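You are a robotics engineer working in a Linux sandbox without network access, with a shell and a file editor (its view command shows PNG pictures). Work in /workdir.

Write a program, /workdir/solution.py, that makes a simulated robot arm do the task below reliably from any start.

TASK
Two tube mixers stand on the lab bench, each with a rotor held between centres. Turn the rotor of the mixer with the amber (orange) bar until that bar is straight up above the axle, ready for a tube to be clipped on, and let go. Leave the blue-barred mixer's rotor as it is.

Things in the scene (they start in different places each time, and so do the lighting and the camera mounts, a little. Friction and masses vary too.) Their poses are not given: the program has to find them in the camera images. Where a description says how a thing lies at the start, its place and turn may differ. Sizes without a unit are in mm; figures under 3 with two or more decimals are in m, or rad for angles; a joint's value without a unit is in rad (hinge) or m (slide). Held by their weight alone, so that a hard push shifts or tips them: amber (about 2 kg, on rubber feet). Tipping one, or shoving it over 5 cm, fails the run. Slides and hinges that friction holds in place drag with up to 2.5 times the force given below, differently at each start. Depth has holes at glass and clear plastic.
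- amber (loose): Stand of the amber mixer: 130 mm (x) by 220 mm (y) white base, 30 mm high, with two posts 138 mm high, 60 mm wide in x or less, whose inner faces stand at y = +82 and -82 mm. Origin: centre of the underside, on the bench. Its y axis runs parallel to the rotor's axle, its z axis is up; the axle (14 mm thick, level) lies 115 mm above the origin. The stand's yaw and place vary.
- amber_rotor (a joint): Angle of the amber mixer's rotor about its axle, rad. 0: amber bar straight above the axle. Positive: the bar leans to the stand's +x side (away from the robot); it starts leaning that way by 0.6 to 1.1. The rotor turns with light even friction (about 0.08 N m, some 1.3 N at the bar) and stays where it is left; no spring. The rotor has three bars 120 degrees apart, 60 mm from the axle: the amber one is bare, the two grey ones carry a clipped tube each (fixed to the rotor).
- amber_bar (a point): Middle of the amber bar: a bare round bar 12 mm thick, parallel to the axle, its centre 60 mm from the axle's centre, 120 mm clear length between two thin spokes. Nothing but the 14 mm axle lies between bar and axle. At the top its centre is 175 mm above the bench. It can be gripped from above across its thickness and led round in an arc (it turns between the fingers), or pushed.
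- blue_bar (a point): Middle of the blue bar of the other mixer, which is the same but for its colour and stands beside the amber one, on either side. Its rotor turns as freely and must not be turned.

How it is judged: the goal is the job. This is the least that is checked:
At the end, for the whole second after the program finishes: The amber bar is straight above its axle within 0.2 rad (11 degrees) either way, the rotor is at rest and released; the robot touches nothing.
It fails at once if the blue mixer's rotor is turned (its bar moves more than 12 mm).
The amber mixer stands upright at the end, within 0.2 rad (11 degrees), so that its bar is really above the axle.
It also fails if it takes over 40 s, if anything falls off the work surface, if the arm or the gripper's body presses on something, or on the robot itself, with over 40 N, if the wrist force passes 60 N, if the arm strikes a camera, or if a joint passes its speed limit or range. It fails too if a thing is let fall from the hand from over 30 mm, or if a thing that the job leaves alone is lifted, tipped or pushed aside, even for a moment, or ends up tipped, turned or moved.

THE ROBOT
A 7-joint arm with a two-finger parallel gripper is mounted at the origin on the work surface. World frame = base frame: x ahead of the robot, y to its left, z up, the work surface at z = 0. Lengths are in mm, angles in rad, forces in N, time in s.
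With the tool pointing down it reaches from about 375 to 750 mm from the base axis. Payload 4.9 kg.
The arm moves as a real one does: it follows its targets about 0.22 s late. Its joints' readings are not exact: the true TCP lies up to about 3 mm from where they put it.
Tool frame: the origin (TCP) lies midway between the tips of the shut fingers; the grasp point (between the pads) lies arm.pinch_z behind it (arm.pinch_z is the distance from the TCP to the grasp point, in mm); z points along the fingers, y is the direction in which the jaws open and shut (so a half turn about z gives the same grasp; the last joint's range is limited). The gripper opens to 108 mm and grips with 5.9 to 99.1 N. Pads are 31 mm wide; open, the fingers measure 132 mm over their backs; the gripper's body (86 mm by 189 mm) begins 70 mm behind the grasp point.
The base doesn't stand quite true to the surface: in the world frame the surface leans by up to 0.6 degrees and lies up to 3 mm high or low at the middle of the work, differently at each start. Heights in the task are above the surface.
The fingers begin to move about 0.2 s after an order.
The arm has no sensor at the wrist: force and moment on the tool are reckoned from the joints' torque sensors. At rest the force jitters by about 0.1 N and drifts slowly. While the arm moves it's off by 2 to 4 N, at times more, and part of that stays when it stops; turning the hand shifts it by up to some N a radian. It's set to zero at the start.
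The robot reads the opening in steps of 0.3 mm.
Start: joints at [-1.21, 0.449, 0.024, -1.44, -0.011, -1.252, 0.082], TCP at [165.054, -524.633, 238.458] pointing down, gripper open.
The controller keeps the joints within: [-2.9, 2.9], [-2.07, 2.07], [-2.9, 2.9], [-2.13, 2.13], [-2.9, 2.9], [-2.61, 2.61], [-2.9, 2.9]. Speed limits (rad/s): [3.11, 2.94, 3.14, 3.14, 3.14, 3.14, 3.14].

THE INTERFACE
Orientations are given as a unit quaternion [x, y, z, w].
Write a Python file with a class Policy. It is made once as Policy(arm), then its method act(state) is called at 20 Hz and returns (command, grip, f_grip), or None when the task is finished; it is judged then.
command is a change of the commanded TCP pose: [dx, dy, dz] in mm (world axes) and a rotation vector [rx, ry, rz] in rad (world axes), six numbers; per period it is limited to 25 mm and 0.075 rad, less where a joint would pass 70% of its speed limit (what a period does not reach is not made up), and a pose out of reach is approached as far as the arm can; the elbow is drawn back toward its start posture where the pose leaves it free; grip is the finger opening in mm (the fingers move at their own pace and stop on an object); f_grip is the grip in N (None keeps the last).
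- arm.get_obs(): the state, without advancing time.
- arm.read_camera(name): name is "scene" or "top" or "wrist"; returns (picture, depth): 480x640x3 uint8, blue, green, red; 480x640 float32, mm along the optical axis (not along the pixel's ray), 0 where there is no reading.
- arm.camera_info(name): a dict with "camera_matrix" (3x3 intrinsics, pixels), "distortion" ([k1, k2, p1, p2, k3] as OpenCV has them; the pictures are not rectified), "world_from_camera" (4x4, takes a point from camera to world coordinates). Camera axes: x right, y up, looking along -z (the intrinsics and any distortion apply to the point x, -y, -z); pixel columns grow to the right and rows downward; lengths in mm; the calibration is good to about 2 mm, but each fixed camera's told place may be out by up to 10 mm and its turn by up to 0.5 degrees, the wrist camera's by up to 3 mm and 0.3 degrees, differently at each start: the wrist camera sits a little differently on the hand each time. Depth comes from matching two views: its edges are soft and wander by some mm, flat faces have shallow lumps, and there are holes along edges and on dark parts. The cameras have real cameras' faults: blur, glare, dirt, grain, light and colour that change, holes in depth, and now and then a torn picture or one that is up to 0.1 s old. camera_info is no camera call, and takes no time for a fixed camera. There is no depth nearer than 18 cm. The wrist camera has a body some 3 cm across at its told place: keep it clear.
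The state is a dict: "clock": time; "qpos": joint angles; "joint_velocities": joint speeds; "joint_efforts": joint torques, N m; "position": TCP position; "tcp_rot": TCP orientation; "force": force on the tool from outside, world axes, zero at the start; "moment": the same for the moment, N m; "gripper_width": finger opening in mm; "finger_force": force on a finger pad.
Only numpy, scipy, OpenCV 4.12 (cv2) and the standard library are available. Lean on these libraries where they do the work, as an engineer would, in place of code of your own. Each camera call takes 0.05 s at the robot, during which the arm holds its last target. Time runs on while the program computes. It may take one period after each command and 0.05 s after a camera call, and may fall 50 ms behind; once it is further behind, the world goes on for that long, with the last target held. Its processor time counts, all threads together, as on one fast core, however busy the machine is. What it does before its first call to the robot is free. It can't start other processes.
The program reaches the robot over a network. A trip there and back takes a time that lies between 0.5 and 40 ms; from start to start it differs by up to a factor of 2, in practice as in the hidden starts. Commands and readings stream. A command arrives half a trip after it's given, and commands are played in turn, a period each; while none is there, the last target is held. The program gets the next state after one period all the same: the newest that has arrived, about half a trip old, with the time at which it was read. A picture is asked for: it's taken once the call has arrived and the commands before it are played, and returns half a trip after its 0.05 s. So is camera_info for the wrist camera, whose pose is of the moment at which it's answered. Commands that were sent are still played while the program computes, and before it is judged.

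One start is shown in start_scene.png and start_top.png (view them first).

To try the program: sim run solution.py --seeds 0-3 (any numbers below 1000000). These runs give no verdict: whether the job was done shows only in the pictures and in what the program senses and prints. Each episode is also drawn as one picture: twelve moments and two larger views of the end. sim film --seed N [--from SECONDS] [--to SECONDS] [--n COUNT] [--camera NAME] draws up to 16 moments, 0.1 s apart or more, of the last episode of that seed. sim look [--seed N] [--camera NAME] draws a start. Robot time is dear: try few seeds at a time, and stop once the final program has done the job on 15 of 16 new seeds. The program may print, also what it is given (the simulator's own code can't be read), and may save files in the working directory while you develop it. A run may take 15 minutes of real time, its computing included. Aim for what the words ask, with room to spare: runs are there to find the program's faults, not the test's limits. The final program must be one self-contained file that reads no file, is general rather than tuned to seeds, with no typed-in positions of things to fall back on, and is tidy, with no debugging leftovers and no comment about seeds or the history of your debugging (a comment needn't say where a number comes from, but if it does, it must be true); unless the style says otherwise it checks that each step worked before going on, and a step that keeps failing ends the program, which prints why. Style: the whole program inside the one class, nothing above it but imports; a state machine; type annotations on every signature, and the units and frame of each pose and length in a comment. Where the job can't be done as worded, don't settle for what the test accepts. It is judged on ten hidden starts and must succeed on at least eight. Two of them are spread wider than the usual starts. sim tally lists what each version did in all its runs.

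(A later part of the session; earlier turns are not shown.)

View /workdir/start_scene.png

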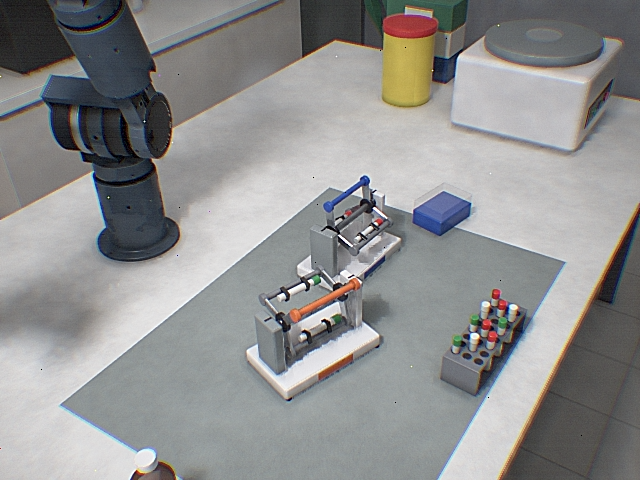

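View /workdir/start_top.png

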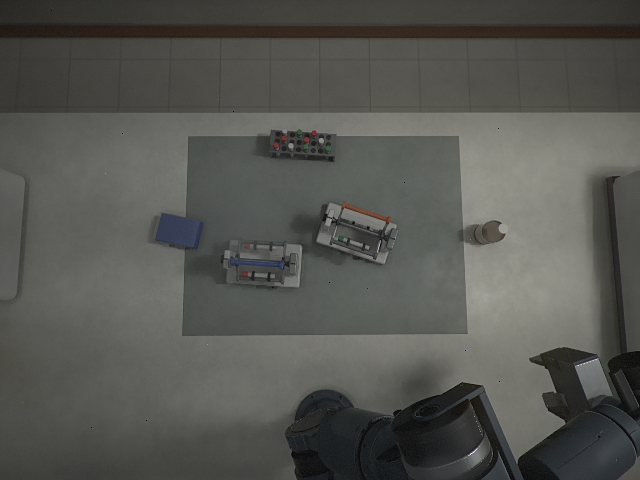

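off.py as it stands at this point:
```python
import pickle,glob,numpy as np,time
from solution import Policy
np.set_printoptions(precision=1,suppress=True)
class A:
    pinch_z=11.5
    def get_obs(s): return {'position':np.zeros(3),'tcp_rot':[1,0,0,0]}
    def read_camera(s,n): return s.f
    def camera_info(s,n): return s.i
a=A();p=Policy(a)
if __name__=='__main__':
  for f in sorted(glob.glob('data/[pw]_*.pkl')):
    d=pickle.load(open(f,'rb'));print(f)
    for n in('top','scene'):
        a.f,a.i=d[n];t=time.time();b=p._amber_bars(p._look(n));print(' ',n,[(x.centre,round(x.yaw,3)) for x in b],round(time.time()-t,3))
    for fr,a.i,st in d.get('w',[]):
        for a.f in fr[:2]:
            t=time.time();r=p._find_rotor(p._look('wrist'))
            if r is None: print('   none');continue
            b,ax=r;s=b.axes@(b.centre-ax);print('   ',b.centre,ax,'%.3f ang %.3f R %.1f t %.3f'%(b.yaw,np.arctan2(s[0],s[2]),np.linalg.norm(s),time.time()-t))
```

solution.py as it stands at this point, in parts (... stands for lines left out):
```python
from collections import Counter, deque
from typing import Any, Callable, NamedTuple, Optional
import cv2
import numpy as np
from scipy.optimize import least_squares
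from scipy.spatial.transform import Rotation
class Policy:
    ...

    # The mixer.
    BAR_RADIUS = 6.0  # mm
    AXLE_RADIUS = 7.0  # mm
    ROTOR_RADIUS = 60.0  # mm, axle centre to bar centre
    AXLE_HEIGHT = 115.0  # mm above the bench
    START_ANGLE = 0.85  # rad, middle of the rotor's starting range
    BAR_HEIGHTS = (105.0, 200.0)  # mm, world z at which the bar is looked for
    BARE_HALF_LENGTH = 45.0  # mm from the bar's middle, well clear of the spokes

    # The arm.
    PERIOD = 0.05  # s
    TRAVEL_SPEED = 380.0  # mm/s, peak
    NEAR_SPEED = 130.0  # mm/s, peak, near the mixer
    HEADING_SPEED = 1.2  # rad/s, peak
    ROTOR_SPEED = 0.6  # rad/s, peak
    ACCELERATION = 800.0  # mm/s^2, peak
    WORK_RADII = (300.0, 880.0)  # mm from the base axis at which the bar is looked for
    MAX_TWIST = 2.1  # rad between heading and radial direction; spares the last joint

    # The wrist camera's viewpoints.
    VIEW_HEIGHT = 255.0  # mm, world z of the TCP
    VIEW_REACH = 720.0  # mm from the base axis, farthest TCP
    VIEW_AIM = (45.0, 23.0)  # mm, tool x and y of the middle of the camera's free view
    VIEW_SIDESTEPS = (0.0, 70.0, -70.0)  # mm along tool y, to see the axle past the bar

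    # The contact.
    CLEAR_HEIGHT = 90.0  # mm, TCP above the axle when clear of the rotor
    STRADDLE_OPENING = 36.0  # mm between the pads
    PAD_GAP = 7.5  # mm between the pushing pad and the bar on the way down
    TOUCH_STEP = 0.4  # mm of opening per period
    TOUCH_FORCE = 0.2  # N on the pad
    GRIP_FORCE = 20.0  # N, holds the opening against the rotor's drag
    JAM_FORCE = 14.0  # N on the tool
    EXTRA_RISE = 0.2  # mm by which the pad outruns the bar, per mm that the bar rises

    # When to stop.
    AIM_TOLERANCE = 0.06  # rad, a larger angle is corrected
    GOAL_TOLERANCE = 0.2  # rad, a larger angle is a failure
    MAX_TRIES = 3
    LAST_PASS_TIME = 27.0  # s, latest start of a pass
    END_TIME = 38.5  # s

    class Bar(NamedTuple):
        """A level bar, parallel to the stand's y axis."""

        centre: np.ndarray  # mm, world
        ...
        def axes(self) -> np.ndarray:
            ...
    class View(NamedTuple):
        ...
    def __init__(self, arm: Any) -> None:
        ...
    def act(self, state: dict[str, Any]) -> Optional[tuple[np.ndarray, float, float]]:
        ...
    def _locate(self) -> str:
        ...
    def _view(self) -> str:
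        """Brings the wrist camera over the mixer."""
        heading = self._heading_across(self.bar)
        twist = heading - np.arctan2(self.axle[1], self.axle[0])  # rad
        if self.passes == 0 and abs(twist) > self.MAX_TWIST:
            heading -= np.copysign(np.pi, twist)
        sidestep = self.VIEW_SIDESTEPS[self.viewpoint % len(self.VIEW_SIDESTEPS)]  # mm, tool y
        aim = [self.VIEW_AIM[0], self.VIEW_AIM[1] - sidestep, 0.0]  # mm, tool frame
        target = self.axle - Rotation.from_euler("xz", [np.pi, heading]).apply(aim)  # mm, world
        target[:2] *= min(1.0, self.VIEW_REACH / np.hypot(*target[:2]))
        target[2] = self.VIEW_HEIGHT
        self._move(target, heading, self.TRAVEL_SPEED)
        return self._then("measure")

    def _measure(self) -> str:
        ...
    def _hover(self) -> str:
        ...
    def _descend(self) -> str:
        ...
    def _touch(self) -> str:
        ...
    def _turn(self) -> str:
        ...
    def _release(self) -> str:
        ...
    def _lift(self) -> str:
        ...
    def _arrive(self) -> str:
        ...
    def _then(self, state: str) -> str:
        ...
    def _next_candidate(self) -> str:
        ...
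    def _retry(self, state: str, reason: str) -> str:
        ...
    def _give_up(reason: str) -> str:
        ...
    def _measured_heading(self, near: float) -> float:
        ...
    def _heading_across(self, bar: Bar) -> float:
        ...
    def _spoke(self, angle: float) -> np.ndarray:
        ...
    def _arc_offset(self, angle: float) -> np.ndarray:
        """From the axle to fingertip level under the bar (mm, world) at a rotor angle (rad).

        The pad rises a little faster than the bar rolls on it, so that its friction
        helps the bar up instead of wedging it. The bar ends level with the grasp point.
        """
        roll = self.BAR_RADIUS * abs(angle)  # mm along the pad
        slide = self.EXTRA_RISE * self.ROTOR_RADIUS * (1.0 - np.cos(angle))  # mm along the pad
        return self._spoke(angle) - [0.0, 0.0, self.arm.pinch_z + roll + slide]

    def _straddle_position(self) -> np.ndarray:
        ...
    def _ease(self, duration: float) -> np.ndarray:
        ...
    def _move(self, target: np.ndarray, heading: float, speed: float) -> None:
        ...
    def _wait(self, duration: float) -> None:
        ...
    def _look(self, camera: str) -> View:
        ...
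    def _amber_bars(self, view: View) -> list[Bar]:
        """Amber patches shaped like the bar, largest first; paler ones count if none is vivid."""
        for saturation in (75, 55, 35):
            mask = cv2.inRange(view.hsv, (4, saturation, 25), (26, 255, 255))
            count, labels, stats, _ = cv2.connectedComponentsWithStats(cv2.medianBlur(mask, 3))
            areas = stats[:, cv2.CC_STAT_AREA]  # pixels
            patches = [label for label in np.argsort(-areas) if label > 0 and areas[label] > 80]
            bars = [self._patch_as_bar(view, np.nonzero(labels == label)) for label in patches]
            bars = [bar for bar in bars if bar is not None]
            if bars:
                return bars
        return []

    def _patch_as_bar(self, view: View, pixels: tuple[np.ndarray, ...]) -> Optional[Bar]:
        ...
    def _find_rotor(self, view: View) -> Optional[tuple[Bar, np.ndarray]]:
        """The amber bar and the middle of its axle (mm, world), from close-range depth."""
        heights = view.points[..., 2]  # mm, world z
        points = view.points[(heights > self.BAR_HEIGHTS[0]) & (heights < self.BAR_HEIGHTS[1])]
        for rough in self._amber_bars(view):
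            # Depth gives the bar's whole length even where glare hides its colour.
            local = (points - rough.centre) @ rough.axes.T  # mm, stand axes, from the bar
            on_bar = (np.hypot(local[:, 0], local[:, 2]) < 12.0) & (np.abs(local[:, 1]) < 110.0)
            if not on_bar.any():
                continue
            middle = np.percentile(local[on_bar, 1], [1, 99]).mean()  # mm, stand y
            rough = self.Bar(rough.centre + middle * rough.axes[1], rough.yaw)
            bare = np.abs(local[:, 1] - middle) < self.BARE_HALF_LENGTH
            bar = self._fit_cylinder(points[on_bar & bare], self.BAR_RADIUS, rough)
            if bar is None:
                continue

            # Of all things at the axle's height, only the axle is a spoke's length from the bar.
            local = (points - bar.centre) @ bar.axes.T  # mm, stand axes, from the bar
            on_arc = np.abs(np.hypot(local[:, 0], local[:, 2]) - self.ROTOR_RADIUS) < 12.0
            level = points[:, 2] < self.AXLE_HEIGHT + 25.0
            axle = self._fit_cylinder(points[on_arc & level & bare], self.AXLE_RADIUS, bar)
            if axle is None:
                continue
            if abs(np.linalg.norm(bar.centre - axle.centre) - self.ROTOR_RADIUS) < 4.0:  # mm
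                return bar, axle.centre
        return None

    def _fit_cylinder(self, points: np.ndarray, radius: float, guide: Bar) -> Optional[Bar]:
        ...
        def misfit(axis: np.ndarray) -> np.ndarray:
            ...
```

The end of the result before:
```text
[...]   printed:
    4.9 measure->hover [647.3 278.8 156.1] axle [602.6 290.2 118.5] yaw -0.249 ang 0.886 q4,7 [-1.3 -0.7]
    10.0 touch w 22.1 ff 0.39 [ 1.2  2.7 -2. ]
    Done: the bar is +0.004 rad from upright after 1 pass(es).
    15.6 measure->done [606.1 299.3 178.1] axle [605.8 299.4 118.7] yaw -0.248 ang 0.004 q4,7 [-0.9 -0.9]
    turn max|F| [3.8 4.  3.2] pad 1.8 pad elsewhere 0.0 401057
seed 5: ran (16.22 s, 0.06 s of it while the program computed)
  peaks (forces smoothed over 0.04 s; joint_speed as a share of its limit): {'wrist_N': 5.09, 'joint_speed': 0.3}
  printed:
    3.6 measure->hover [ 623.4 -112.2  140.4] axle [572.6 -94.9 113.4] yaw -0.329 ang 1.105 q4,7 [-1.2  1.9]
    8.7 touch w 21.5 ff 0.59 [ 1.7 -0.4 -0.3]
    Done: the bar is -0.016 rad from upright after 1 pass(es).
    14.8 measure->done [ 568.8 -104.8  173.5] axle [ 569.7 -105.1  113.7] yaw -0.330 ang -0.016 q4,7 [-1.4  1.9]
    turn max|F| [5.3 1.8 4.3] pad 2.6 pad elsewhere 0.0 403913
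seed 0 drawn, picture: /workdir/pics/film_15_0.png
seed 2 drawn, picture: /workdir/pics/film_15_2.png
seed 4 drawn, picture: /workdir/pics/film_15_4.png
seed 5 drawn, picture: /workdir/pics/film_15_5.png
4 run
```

```bash
cd /workdir; cat > v5.py <<'E'
import pickle,sys,cv2,numpy as np
from off import a,p
rows=[]
for k in sys.argv[1:]:
    _,F=pickle.load(open('data/r_%s.pkl'%k,'rb'));W=[f for f in F if f[0]=='wrist'];r=[];ref=None
    for n,a.f,a.i in (W[0],W[-1]):
        v=p._look('wrist');ref=ref or p._find_rotor(v)
        L=(v.points-ref[1])@ref[0].axes.T
        m=(abs(L[...,2]-23)<3)&(abs(L[...,1])>70)&(abs(L[...,1])<125)&(abs(L[...,0])<35);m[170:]=0
        print(k,'post top x,y pct',np.percentile(L[m][:,:2],[3,97],axis=0).T.ravel())
        c=cv2.applyColorMap(np.clip((np.nan_to_num(v.points[...,2])+10)/200*255,0,255).astype('u1'),cv2.COLORMAP_TURBO);c[a.f[1]==0]=0
        r+=[a.f[0][:380,80:560],c[:380,80:560]]
    rows.append(np.hstack(r))
cv2.imwrite('a.png',np.vstack(rows))
E
python3 v5.py 414321 401057 403913; sim film --seed 5 --from 6 --to 13 --n 12 --camera scene
```

View /workdir/a.png

```text
414321 post top x,y pct [-23.4  20.7  81.7  96.2]
414321 post top x,y pct [-22.2  23.1  81.6  95. ]
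401057 post top x,y pct [-22.1  21.8  81.4  95.2]
401057 post top x,y pct [-20.4  23.3  81.2  94.7]
403913 post top x,y pct [-25.8  25.8 -99.  -82.2]
403913 post top x,y pct [-27.3  24.9 -99.4 -82.2]
picture: /workdir/pics/part_0_5.png
```

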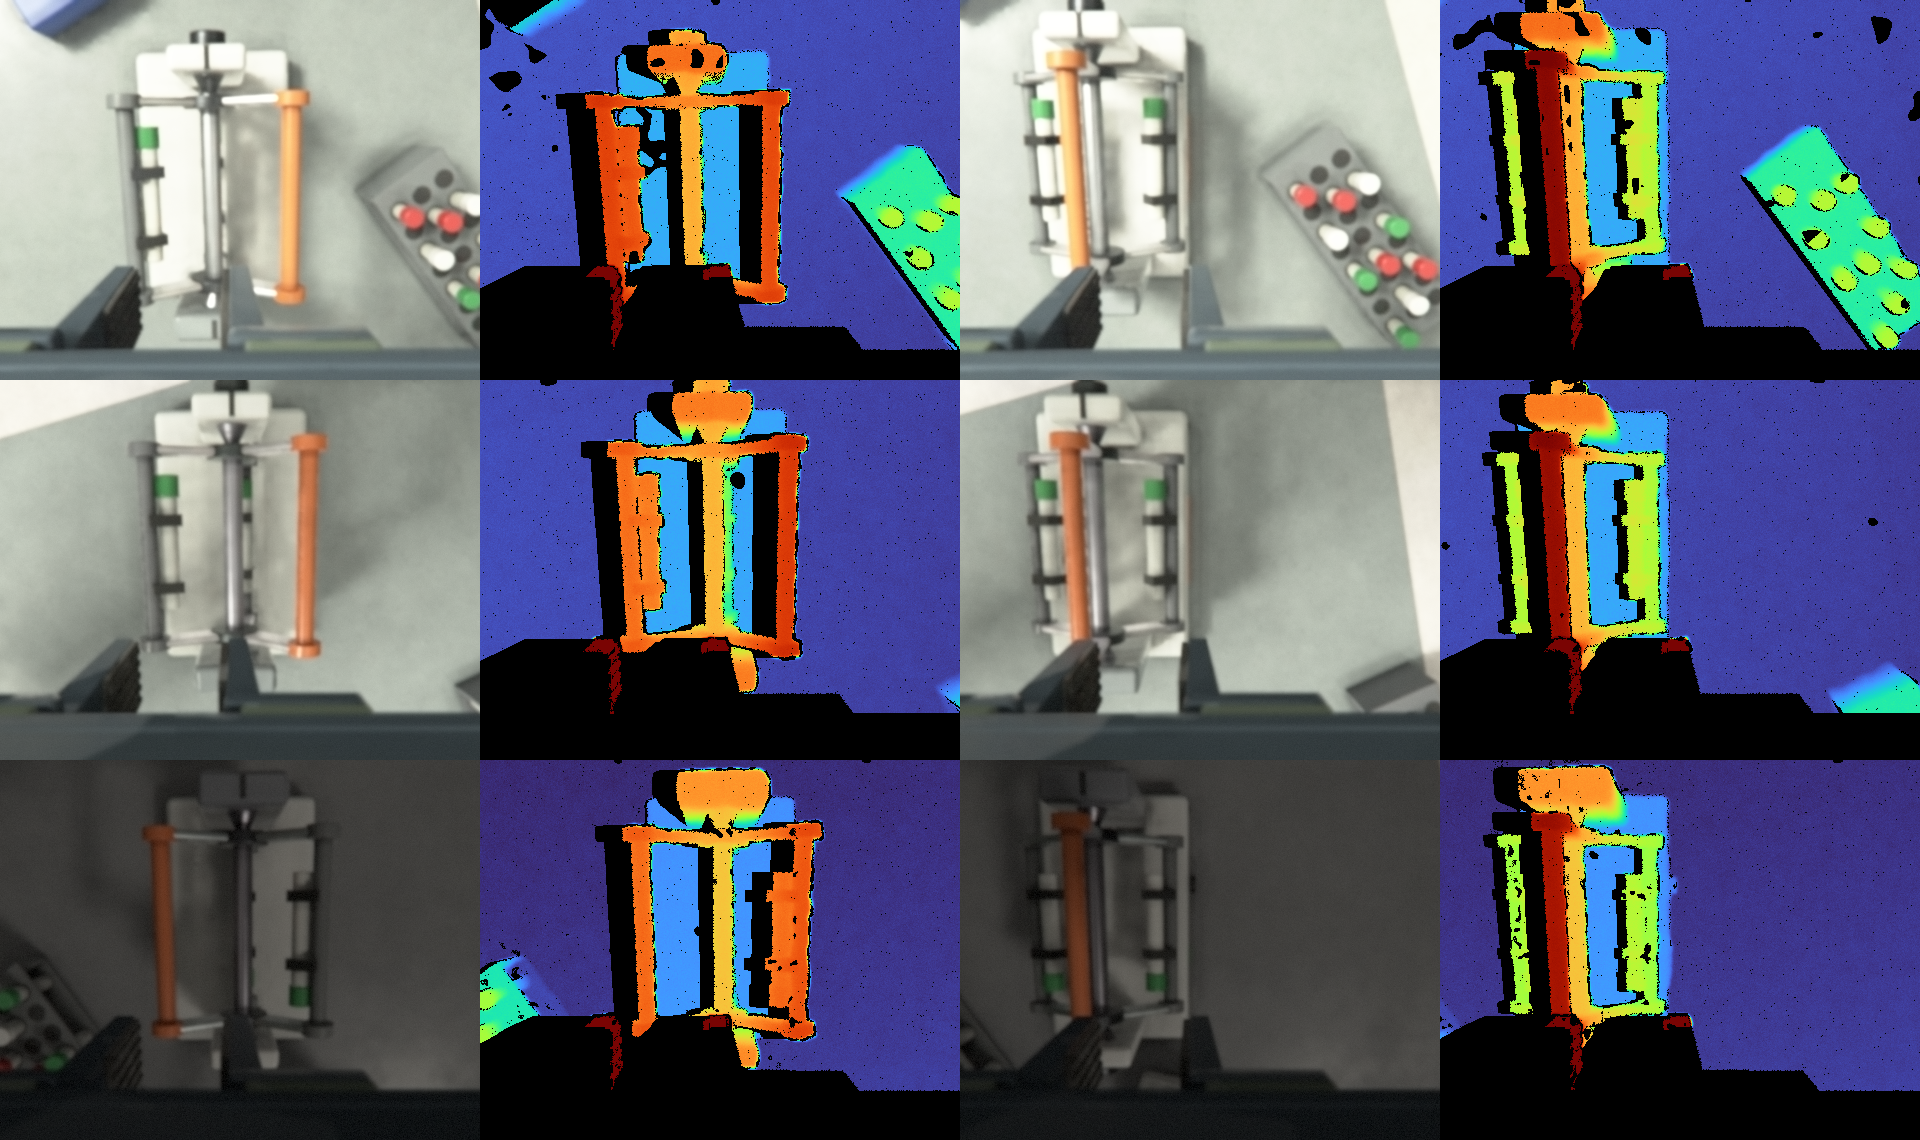

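```bash
cd /workdir; python3 - <<'E'
s=open('solution.py').read()
def rep(a,b):
    global s
    assert s.count(a)==1,a
    s=s.replace(a,b)
rep("VIEW_HEIGHT = 255.0","VIEW_HEIGHT = 275.0")
rep("VIEW_REACH = 720.0  # mm from the base axis, farthest TCP","VIEW_RADII = (385.0, 715.0)  # mm from the base axis, nearest and farthest TCP")
rep("(45.0, 23.0)","(50.0, 23.0)")
rep("(0.0, 70.0, -70.0)","(0.0, 80.0, -130.0)")
rep("LAST_PASS_TIME = 27.0","LAST_PASS_TIME = 26.0")
rep("        target[:2] *= min(1.0, self.VIEW_REACH / np.hypot(*target[:2]))\n","        radius = np.hypot(*target[:2])  # mm from the base axis\n        target[:2] *= np.clip(radius, *self.VIEW_RADII) / radius\n")
rep("count, labels, stats","_, labels, stats")
open('solution.py','w').write(s)
E
cat solution.py tail.txt > fault.py; cat >> fault.py <<'E'
    def _look(s,c):
        v=super()._look(c)
        if c=='top' or (c=='wrist' and s.passes==2 and s.viewpoint==1): v.hsv[...,1]=0
        return v
    def _turn(s):
        r=super()._turn()
        if s.passes==1:
            p,h=s.setpoints[-1]
            for k in s._ease(.5): s.setpoints.append((p-8*k*s.bar.axes[0],h))
        return r
E
sim run fault.py --seeds 6-7
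cat > stress.py <<'E'
import pickle,glob,numpy as np
from off import a,p
from collections import Counter
rng=np.random.default_rng(0)
fs={'id':lambda i:i,'dark':lambda i:i*.45+rng.normal(0,3,i.shape),'bright':lambda i:i*1.4,'warm':lambda i:i*[.8,1,1.2],'cool':lambda i:i*[1.2,1,.8],'veil':lambda i:i*.6+80}
C=Counter();N=Counter()
for f in glob.glob('data/r_*.pkl'):
    for n,(im,de),a.i in pickle.load(open(f,'rb'))[1]:
        ref=None
        for k,g in fs.items():
            a.f=(np.clip(g(im.astype(float)),0,255).astype('u1'),de);v=p._look(n)
            r=p._find_rotor(v) if n=='wrist' else p._amber_bars(v)
            if k=='id': ref=r
            N[n,k]+=1;C[n,k]+=bool(r and ref and np.linalg.norm(r[0].centre-ref[0].centre)<25)
for k in N: print(k,C[k],N[k])
E
python3 stress.py
```

View /workdir/pics/part_0_5.png

```text
seed 6: ran (28.52 s, 0.05 s of it while the program computed)
  peaks (forces smoothed over 0.04 s; joint_speed as a share of its limit): {'wrist_N': 4.18, 'joint_speed': 0.26}
  printed:
    4.8 measure->hover [568.1 181.3 169.8] axle [531.7 188.4 122.6] yaw -0.194 ang 0.667 q4,7 [-1.2  2.2]
    9.5 touch w 23.2 ff 0.27 [ 0.4 -1.1  1.1]
    15.1 measure->hover [523.1 186.7 182.2] axle [531.8 185.1 124.7] yaw -0.187 ang -0.152 q4,7 [-1.4  2.3]
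    20.4 touch w 17.2 ff 0.82 [-2.3  0.5  0.4]
    24.6 measure->measure [523.1 186.7 182.2] axle [531.8 185.1 124.7] yaw -0.187 ang -0.152 q4,7 [-1.4  2.3]
    24.7 measure->measure [523.1 186.7 182.2] axle [531.8 185.1 124.7] yaw -0.187 ang -0.152 q4,7 [-1.4  2.3]
    24.9 measure->measure [523.1 186.7 182.2] axle [531.8 185.1 124.7] yaw -0.187 ang -0.152 q4,7 [-1.4  2.3]
    25.0 measure->view [523.1 186.7 182.2] axle [531.8 185.1 124.7] yaw -0.187 ang -0.152 q4,7 [-1.4  2.3]
    Done: the bar is +0.026 rad from upright after 2 pass(es).
    27.1 measure->done [534.  187.1 182. ] axle [532.5 187.4 122.4] yaw -0.201 ang 0.026 q4,7 [-0.7  2.2]
    turn max|F| [3.9 3.  3.3] pad 1.6 pad elsewhere 0.0 438166
seed 7: ran (28.35 s, 0.16 s of it while the program computed)
  peaks (forces smoothed over 0.04 s; joint_speed as a share of its limit): {'wrist_N': 4.13, 'joint_speed': 0.26}
  printed:
    3.7 measure->hover [549.8 -41.9 158.4] axle [506.2 -46.3 118.1] yaw 0.102 ang 0.826 q4,7 [-1.5  1.6]
    9.1 touch w 18.4 ff 1.01 [ 3.  -0.3 -0.4]
    15.3 measure->hover [498.3 -50.6 177.8] axle [506.8 -49.7 119.5] yaw 0.106 ang -0.147 q4,7 [-1.7  1.5]
    20.1 touch w 22.1 ff 0.58 [-1.8  0.3  0.6]
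    24.3 measure->measure [498.3 -50.6 177.8] axle [506.8 -49.7 119.5] yaw 0.106 ang -0.147 q4,7 [-1.7  1.5]
    24.4 measure->measure [498.3 -50.6 177.8] axle [506.8 -49.7 119.5] yaw 0.106 ang -0.147 q4,7 [-1.7  1.5]
    24.6 measure->measure [498.3 -50.6 177.8] axle [506.8 -49.7 119.5] yaw 0.106 ang -0.147 q4,7 [-1.7  1.5]
    24.8 measure->view [498.3 -50.6 177.8] axle [506.8 -49.7 119.5] yaw 0.106 ang -0.147 q4,7 [-1.7  1.5]
    Done: the bar is +0.015 rad from upright after 2 pass(es).
    26.9 measure->done [506.8 -47.1 177.2] axle [506.  -47.2 117.6] yaw 0.094 ang 0.015 q4,7 [-1.   1.6]
    turn max|F| [5.5 2.  4.7] pad 2.1 pad elsewhere 0.0 381521
seed 6 drawn, picture: /workdir/pics/film_17_6.png
seed 7 drawn, picture: /workdir/pics/film_17_7.png
2 run
('top', 'id') 7 7
('top', 'dark') 7 7
('top', 'bright') 7 7
('top', 'warm') 7 7
('top', 'cool') 7 7
('top', 'veil') 7 7
('scene', 'id') 7 7
('scene', 'dark') 7 7
('scene', 'bright') 7 7
('scene', 'warm') 7 7
('scene', 'cool') 7 7
('scene', 'veil') 7 7
('wrist', 'id') 24 24
('wrist', 'dark') 24 24
('wrist', 'bright') 24 24
('wrist', 'warm') 24 24
('wrist', 'cool') 24 24
('wrist', 'veil') 24 24
```

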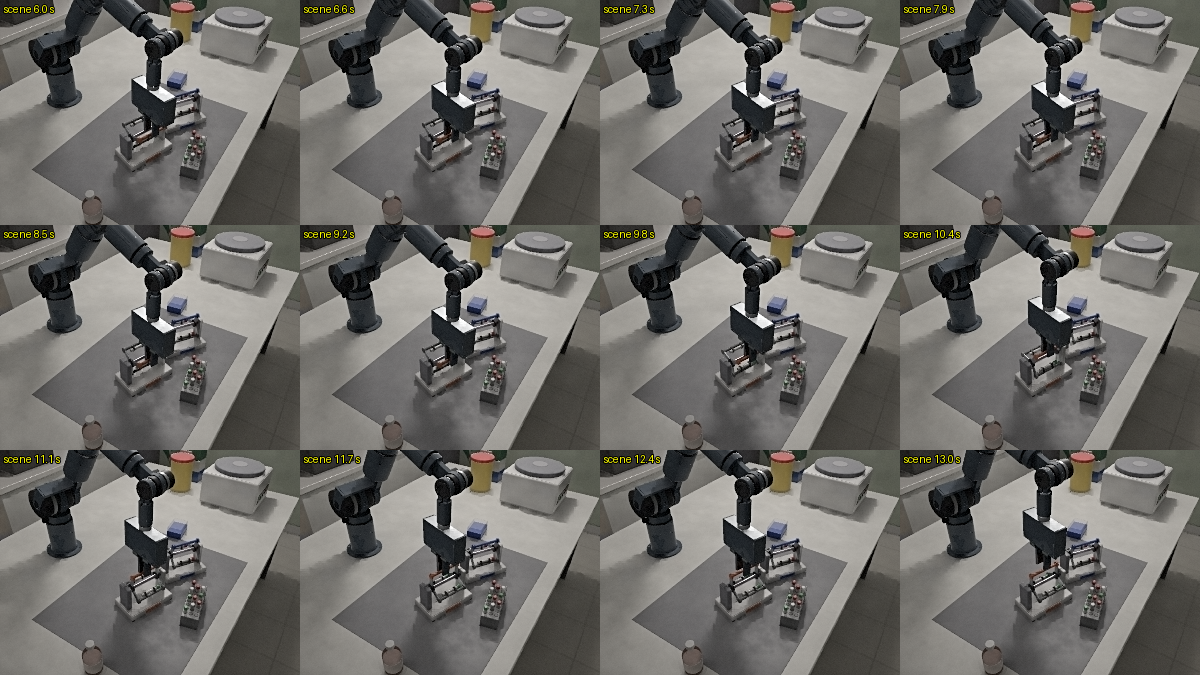

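```bash
cd /workdir; python3 - <<'E'
s=open('solution.py').read()
def rep(a,b):
    global s
    assert s.count(a)==1,a
    s=s.replace(a,b)
rep("    TOUCH_STEP =","    SEAT_DEPTH = 3.0  # mm above the grasp point at which the bar ends up on the pad\n    TOUCH_STEP =")
rep(" The bar ends level with the grasp point.","")
rep("self.arm.pinch_z + roll","self.arm.pinch_z + self.SEAT_DEPTH + roll")
rep("(105.0, 200.0)","(105.0, 210.0)")
rep("self.AXLE_HEIGHT + 25.0","self.AXLE_HEIGHT + 30.0  # mm, world z")
open('solution.py','w').write(s)
E
sim run solution.py --seeds 100-107
```

```text
seed 100: ran (15.83 s)
  peaks (forces smoothed over 0.04 s; joint_speed as a share of its limit): {'wrist_N': 3.45, 'joint_speed': 0.17}
  printed:
    Done: the bar is +0.012 rad from upright after 1 pass(es).
seed 101: ran (15.21 s, 0.11 s of it while the program computed)
  peaks (forces smoothed over 0.04 s; joint_speed as a share of its limit): {'wrist_N': 3.43, 'joint_speed': 0.19}
  printed:
    Done: the bar is -0.000 rad from upright after 1 pass(es).
seed 102: ran (16.62 s, 0.06 s of it while the program computed)
  peaks (forces smoothed over 0.04 s; joint_speed as a share of its limit): {'wrist_N': 3.72, 'joint_speed': 0.23}
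  printed:
    Done: the bar is -0.015 rad from upright after 1 pass(es).
seed 103: ran (14.62 s, 0.16 s of it while the program computed)
  peaks (forces smoothed over 0.04 s; joint_speed as a share of its limit): {'wrist_N': 2.92, 'joint_speed': 0.34}
  printed:
    Done: the bar is -0.005 rad from upright after 1 pass(es).
seed 104: ran (17.77 s, 0.06 s of it while the program computed)
  peaks (forces smoothed over 0.04 s; joint_speed as a share of its limit): {'wrist_N': 4.44, 'joint_speed': 0.25}
  printed:
    Done: the bar is -0.012 rad from upright after 1 pass(es).
seed 105: ran (16.64 s)
  peaks (forces smoothed over 0.04 s; joint_speed as a share of its limit): {'wrist_N': 3.89, 'joint_speed': 0.22}
  printed:
    Done: the bar is -0.004 rad from upright after 1 pass(es).
seed 106: ran (15.42 s, 0.06 s of it while the program computed)
  peaks (forces smoothed over 0.04 s; joint_speed as a share of its limit): {'wrist_N': 4.36, 'joint_speed': 0.19}
  printed:
    Done: the bar is -0.008 rad from upright after 1 pass(es).
seed 107: ran (17.39 s, 0.06 s of it while the program computed)
  peaks (forces smoothed over 0.04 s; joint_speed as a share of its limit): {'wrist_N': 3.81, 'joint_speed': 0.23}
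  printed:
    Done: the bar is -0.003 rad from upright after 1 pass(es).
seed 100 drawn, picture: /workdir/pics/film_25_100.png
seed 101 drawn, picture: /workdir/pics/film_25_101.png
seed 102 drawn, picture: /workdir/pics/film_25_102.png
seed 103 drawn, picture: /workdir/pics/film_25_103.png
seed 104 drawn, picture: /workdir/pics/film_25_104.png
seed 105 drawn, picture: /workdir/pics/film_25_105.png
seed 106 drawn, picture: /workdir/pics/film_25_106.png
seed 107 drawn, picture: /workdir/pics/film_25_107.png
8 run
```

```bash
cd /workdir; sim run solution.py --seeds 108-115; sim tally; python3 - <<'E'
import cv2,glob,numpy as np
for name,rg in (('a',range(100,108)),('b',range(108,116))):
    T=[]
    for s in rg:
        I=cv2.imread(sorted(glob.glob('pics/film_*_%d.png'%s))[-1])
        z=lambda t:cv2.resize(t[55:215,50:260],(310,225),interpolation=cv2.INTER_CUBIC)
        t=np.hstack([np.vstack([z(I[:225,:300]),z(I[450:675,900:])]),I[675:1125,:600]])
        cv2.putText(t,str(s),(800,40),0,1,(0,255,255),2);T.append(t)
    cv2.imwrite(name+'.png',np.vstack([np.hstack(T[i:i+2]) for i in range(0,8,2)]))
E
```

View /workdir/a.png

View /workdir/b.png

```text
seed 108: ran (17.84 s)
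  peaks (forces smoothed over 0.04 s; joint_speed as a share of its limit): {'wrist_N': 4.56, 'joint_speed': 0.23}
  printed:
    Done: the bar is -0.011 rad from upright after 1 pass(es).
seed 109: ran (15.8 s)
  peaks (forces smoothed over 0.04 s; joint_speed as a share of its limit): {'wrist_N': 4.86, 'joint_speed': 0.24}
  printed:
    Done: the bar is -0.018 rad from upright after 1 pass(es).
seed 110: ran (15.75 s)
  peaks (forces smoothed over 0.04 s; joint_speed as a share of its limit): {'wrist_N': 3.7, 'joint_speed': 0.19}
  printed:
    Done: the bar is -0.016 rad from upright after 1 pass(es).
seed 111: ran (15.59 s, 0.05 s of it while the program computed)
  peaks (forces smoothed over 0.04 s; joint_speed as a share of its limit): {'wrist_N': 3.33, 'joint_speed': 0.31}
  printed:
    Done: the bar is -0.006 rad from upright after 1 pass(es).
seed 112: ran (17.45 s, 0.1 s of it while the program computed)
  peaks (forces smoothed over 0.04 s; joint_speed as a share of its limit): {'wrist_N': 4.62, 'joint_speed': 0.16}
  printed:
    Done: the bar is +0.009 rad from upright after 1 pass(es).
seed 113: ran (16.76 s, 0.05 s of it while the program computed)
  peaks (forces smoothed over 0.04 s; joint_speed as a share of its limit): {'wrist_N': 3.64, 'joint_speed': 0.2}
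  printed:
    Done: the bar is -0.007 rad from upright after 1 pass(es).
seed 114: ran (14.59 s, 0.07 s of it while the program computed)
  peaks (forces smoothed over 0.04 s; joint_speed as a share of its limit): {'wrist_N': 3.1, 'joint_speed': 0.33}
  printed:
    Done: the bar is -0.001 rad from upright after 1 pass(es).
seed 115: ran (15.72 s, 0.11 s of it while the program computed)
  peaks (forces smoothed over 0.04 s; joint_speed as a share of its limit): {'wrist_N': 3.92, 'joint_speed': 0.22}
  printed:
    Done: the bar is -0.014 rad from upright after 1 pass(es).
seed 108 drawn, picture: /workdir/pics/film_33_108.png
seed 109 drawn, picture: /workdir/pics/film_33_109.png
seed 110 drawn, picture: /workdir/pics/film_33_110.png
seed 111 drawn, picture: /workdir/pics/film_33_111.png
seed 112 drawn, picture: /workdir/pics/film_33_112.png
seed 113 drawn, picture: /workdir/pics/film_33_113.png
seed 114 drawn, picture: /workdir/pics/film_33_114.png
seed 115 drawn, picture: /workdir/pics/film_33_115.png
8 run
version 1, probe.py: 4 runs, on seeds 0-3; peak wrist force 0 N, highest fall 0 mm, largest shift of a thing to be left alone 0 mm
version 2, probe2.py: 4 runs, on seeds 1-4; peak wrist force 1 N, highest fall 0 mm, largest shift of a thing to be left alone 0 mm
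version 3, dbg.py: 3 runs, on seeds 2-4; peak wrist force 4 N, highest fall 0 mm, largest shift of a thing to be left alone 0 mm
version 4, dbg.py: 4 runs, on seeds 0,2,4-5; peak wrist force 5 N, highest fall 0 mm, largest shift of a thing to be left alone 0 mm
version 5, fault.py: 2 runs, on seeds 6-7; peak wrist force 4 N, highest fall 0 mm, largest shift of a thing to be left alone 0 mm
version 6, solution.py as it stands: 16 runs, on seeds 100-115; peak wrist force 5 N, highest fall 0 mm, largest shift of a thing to be left alone 0 mm
```

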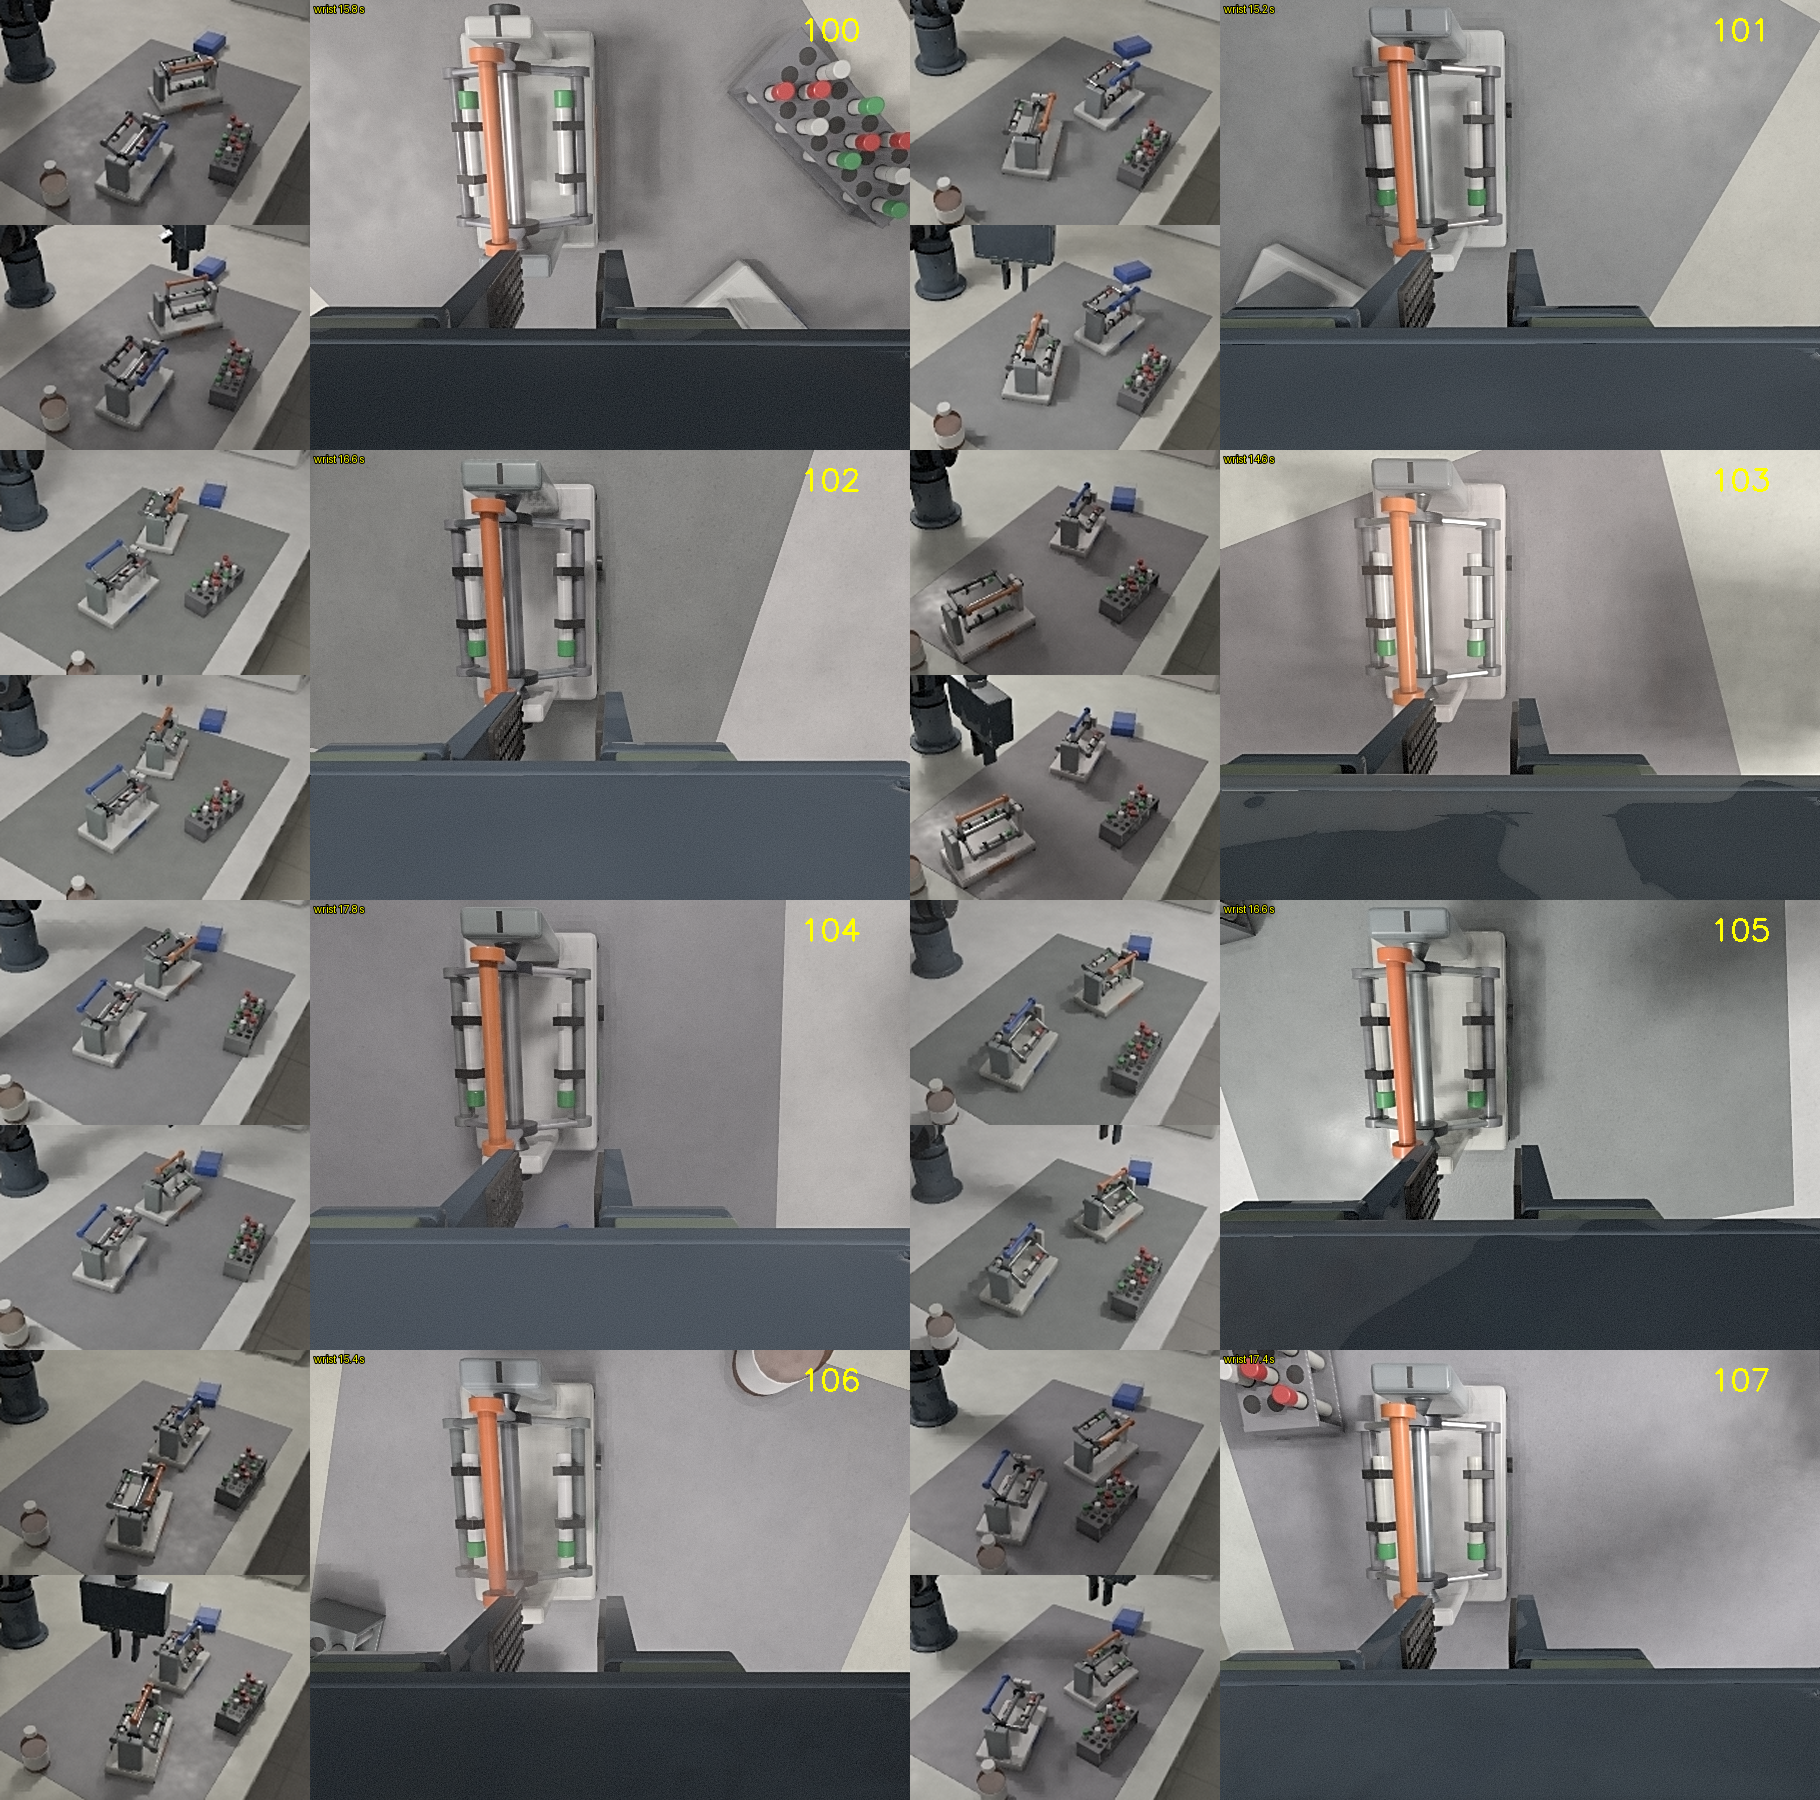

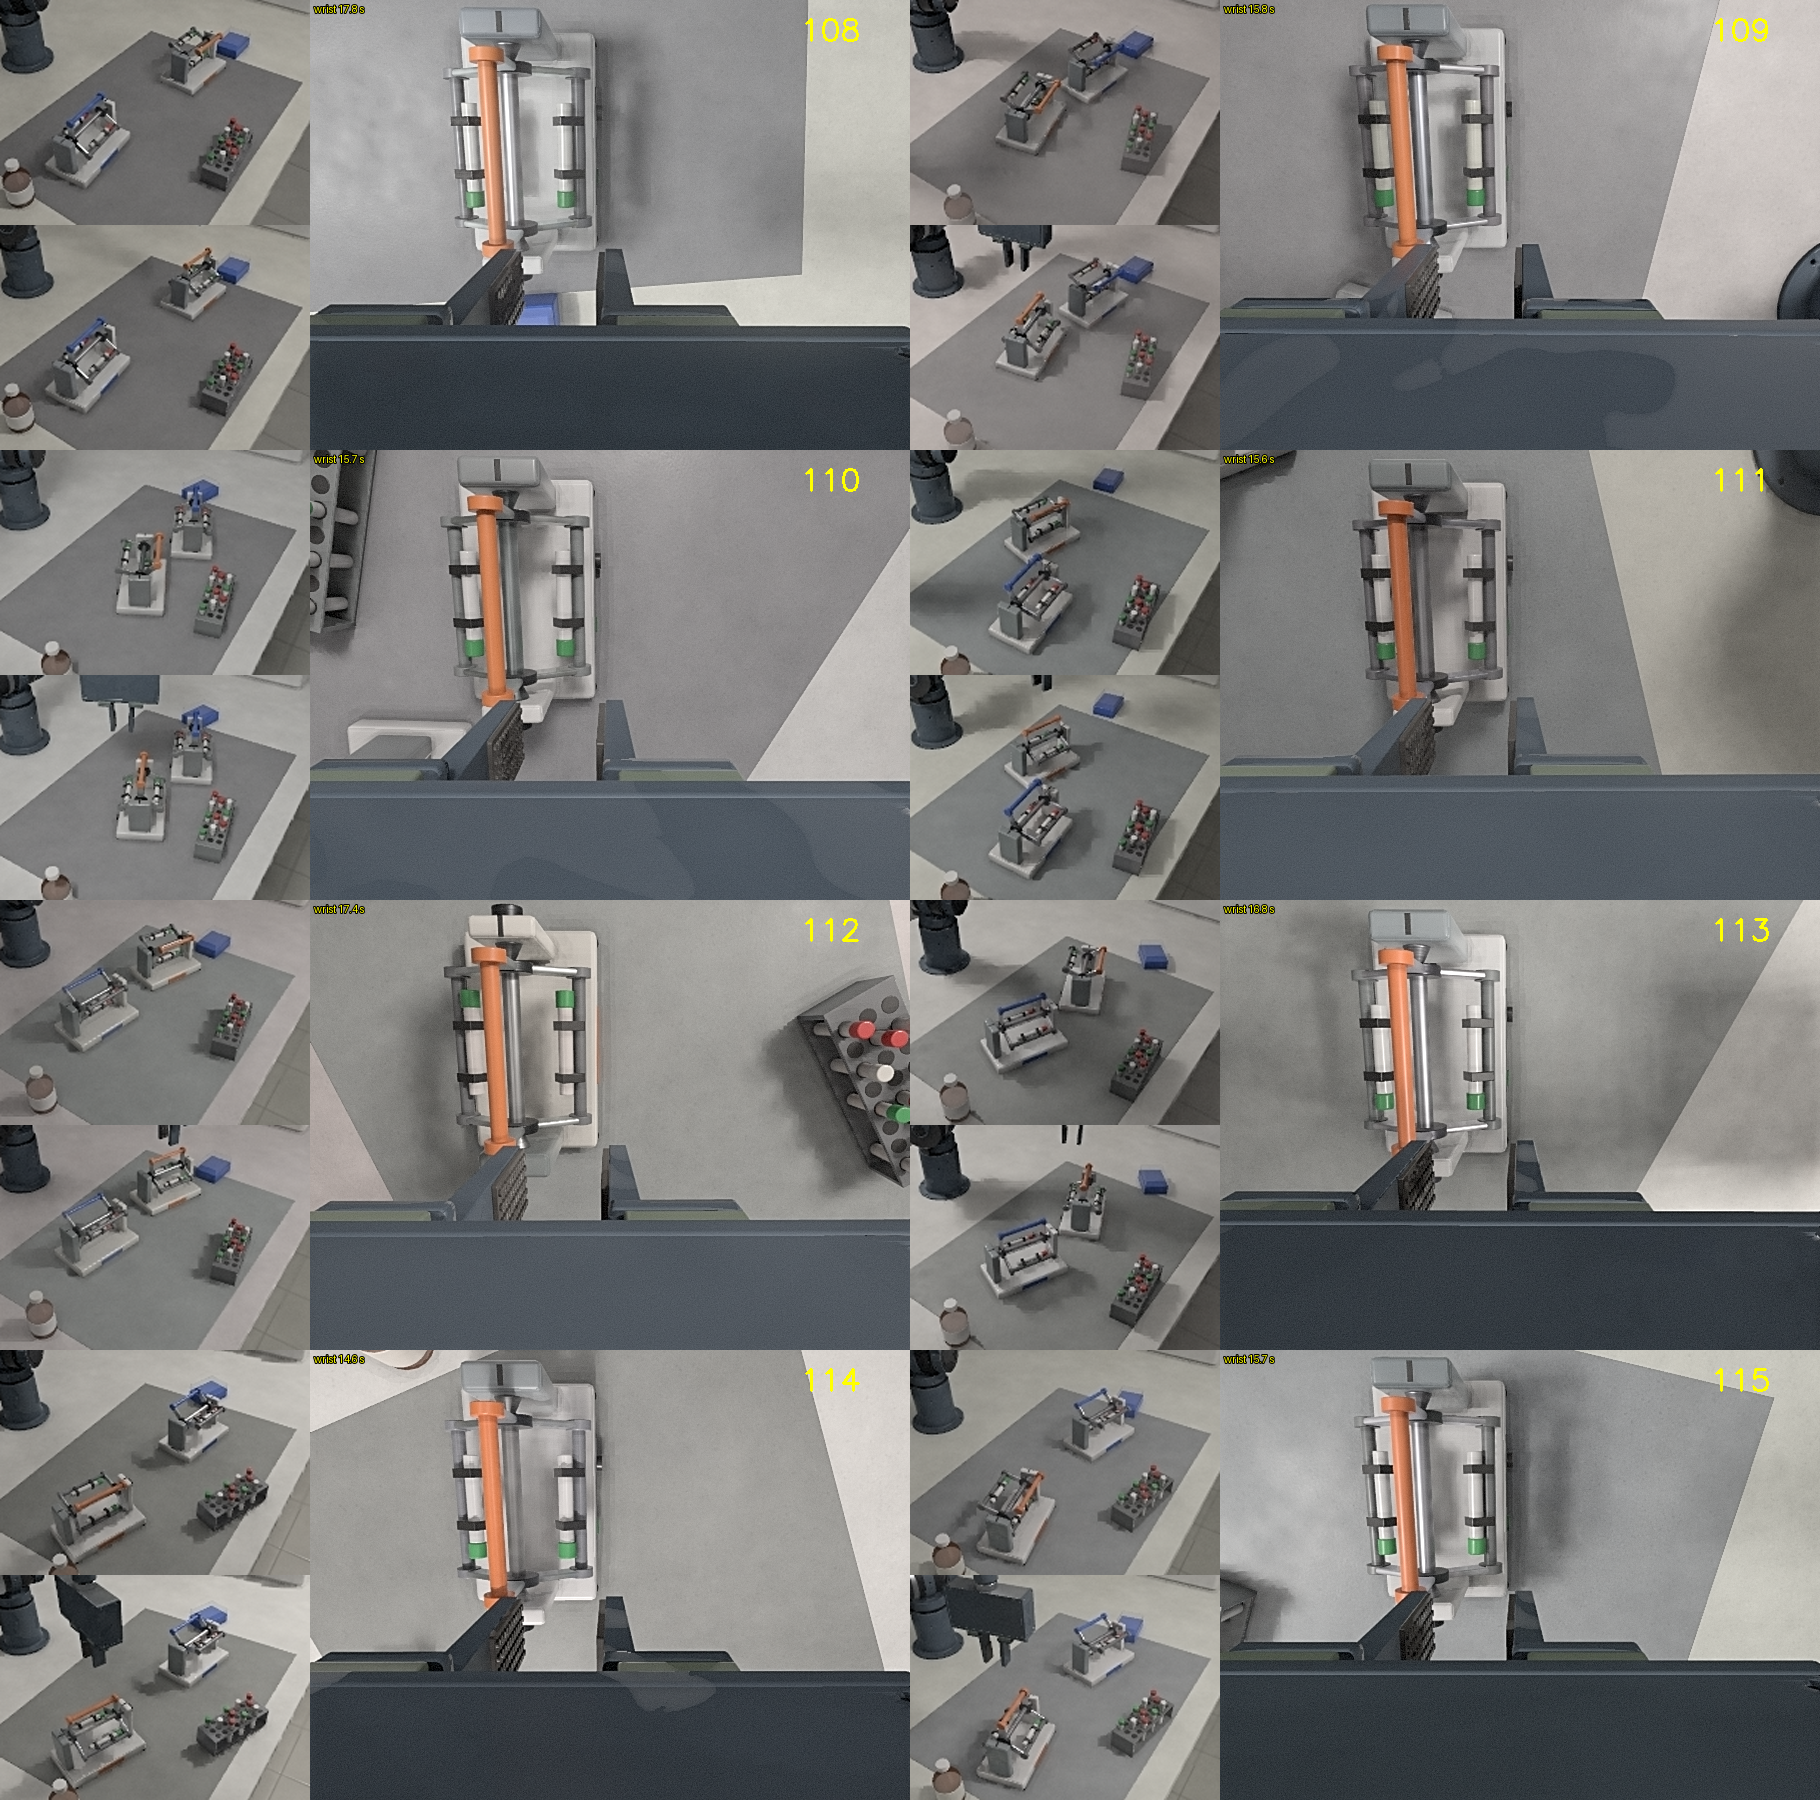

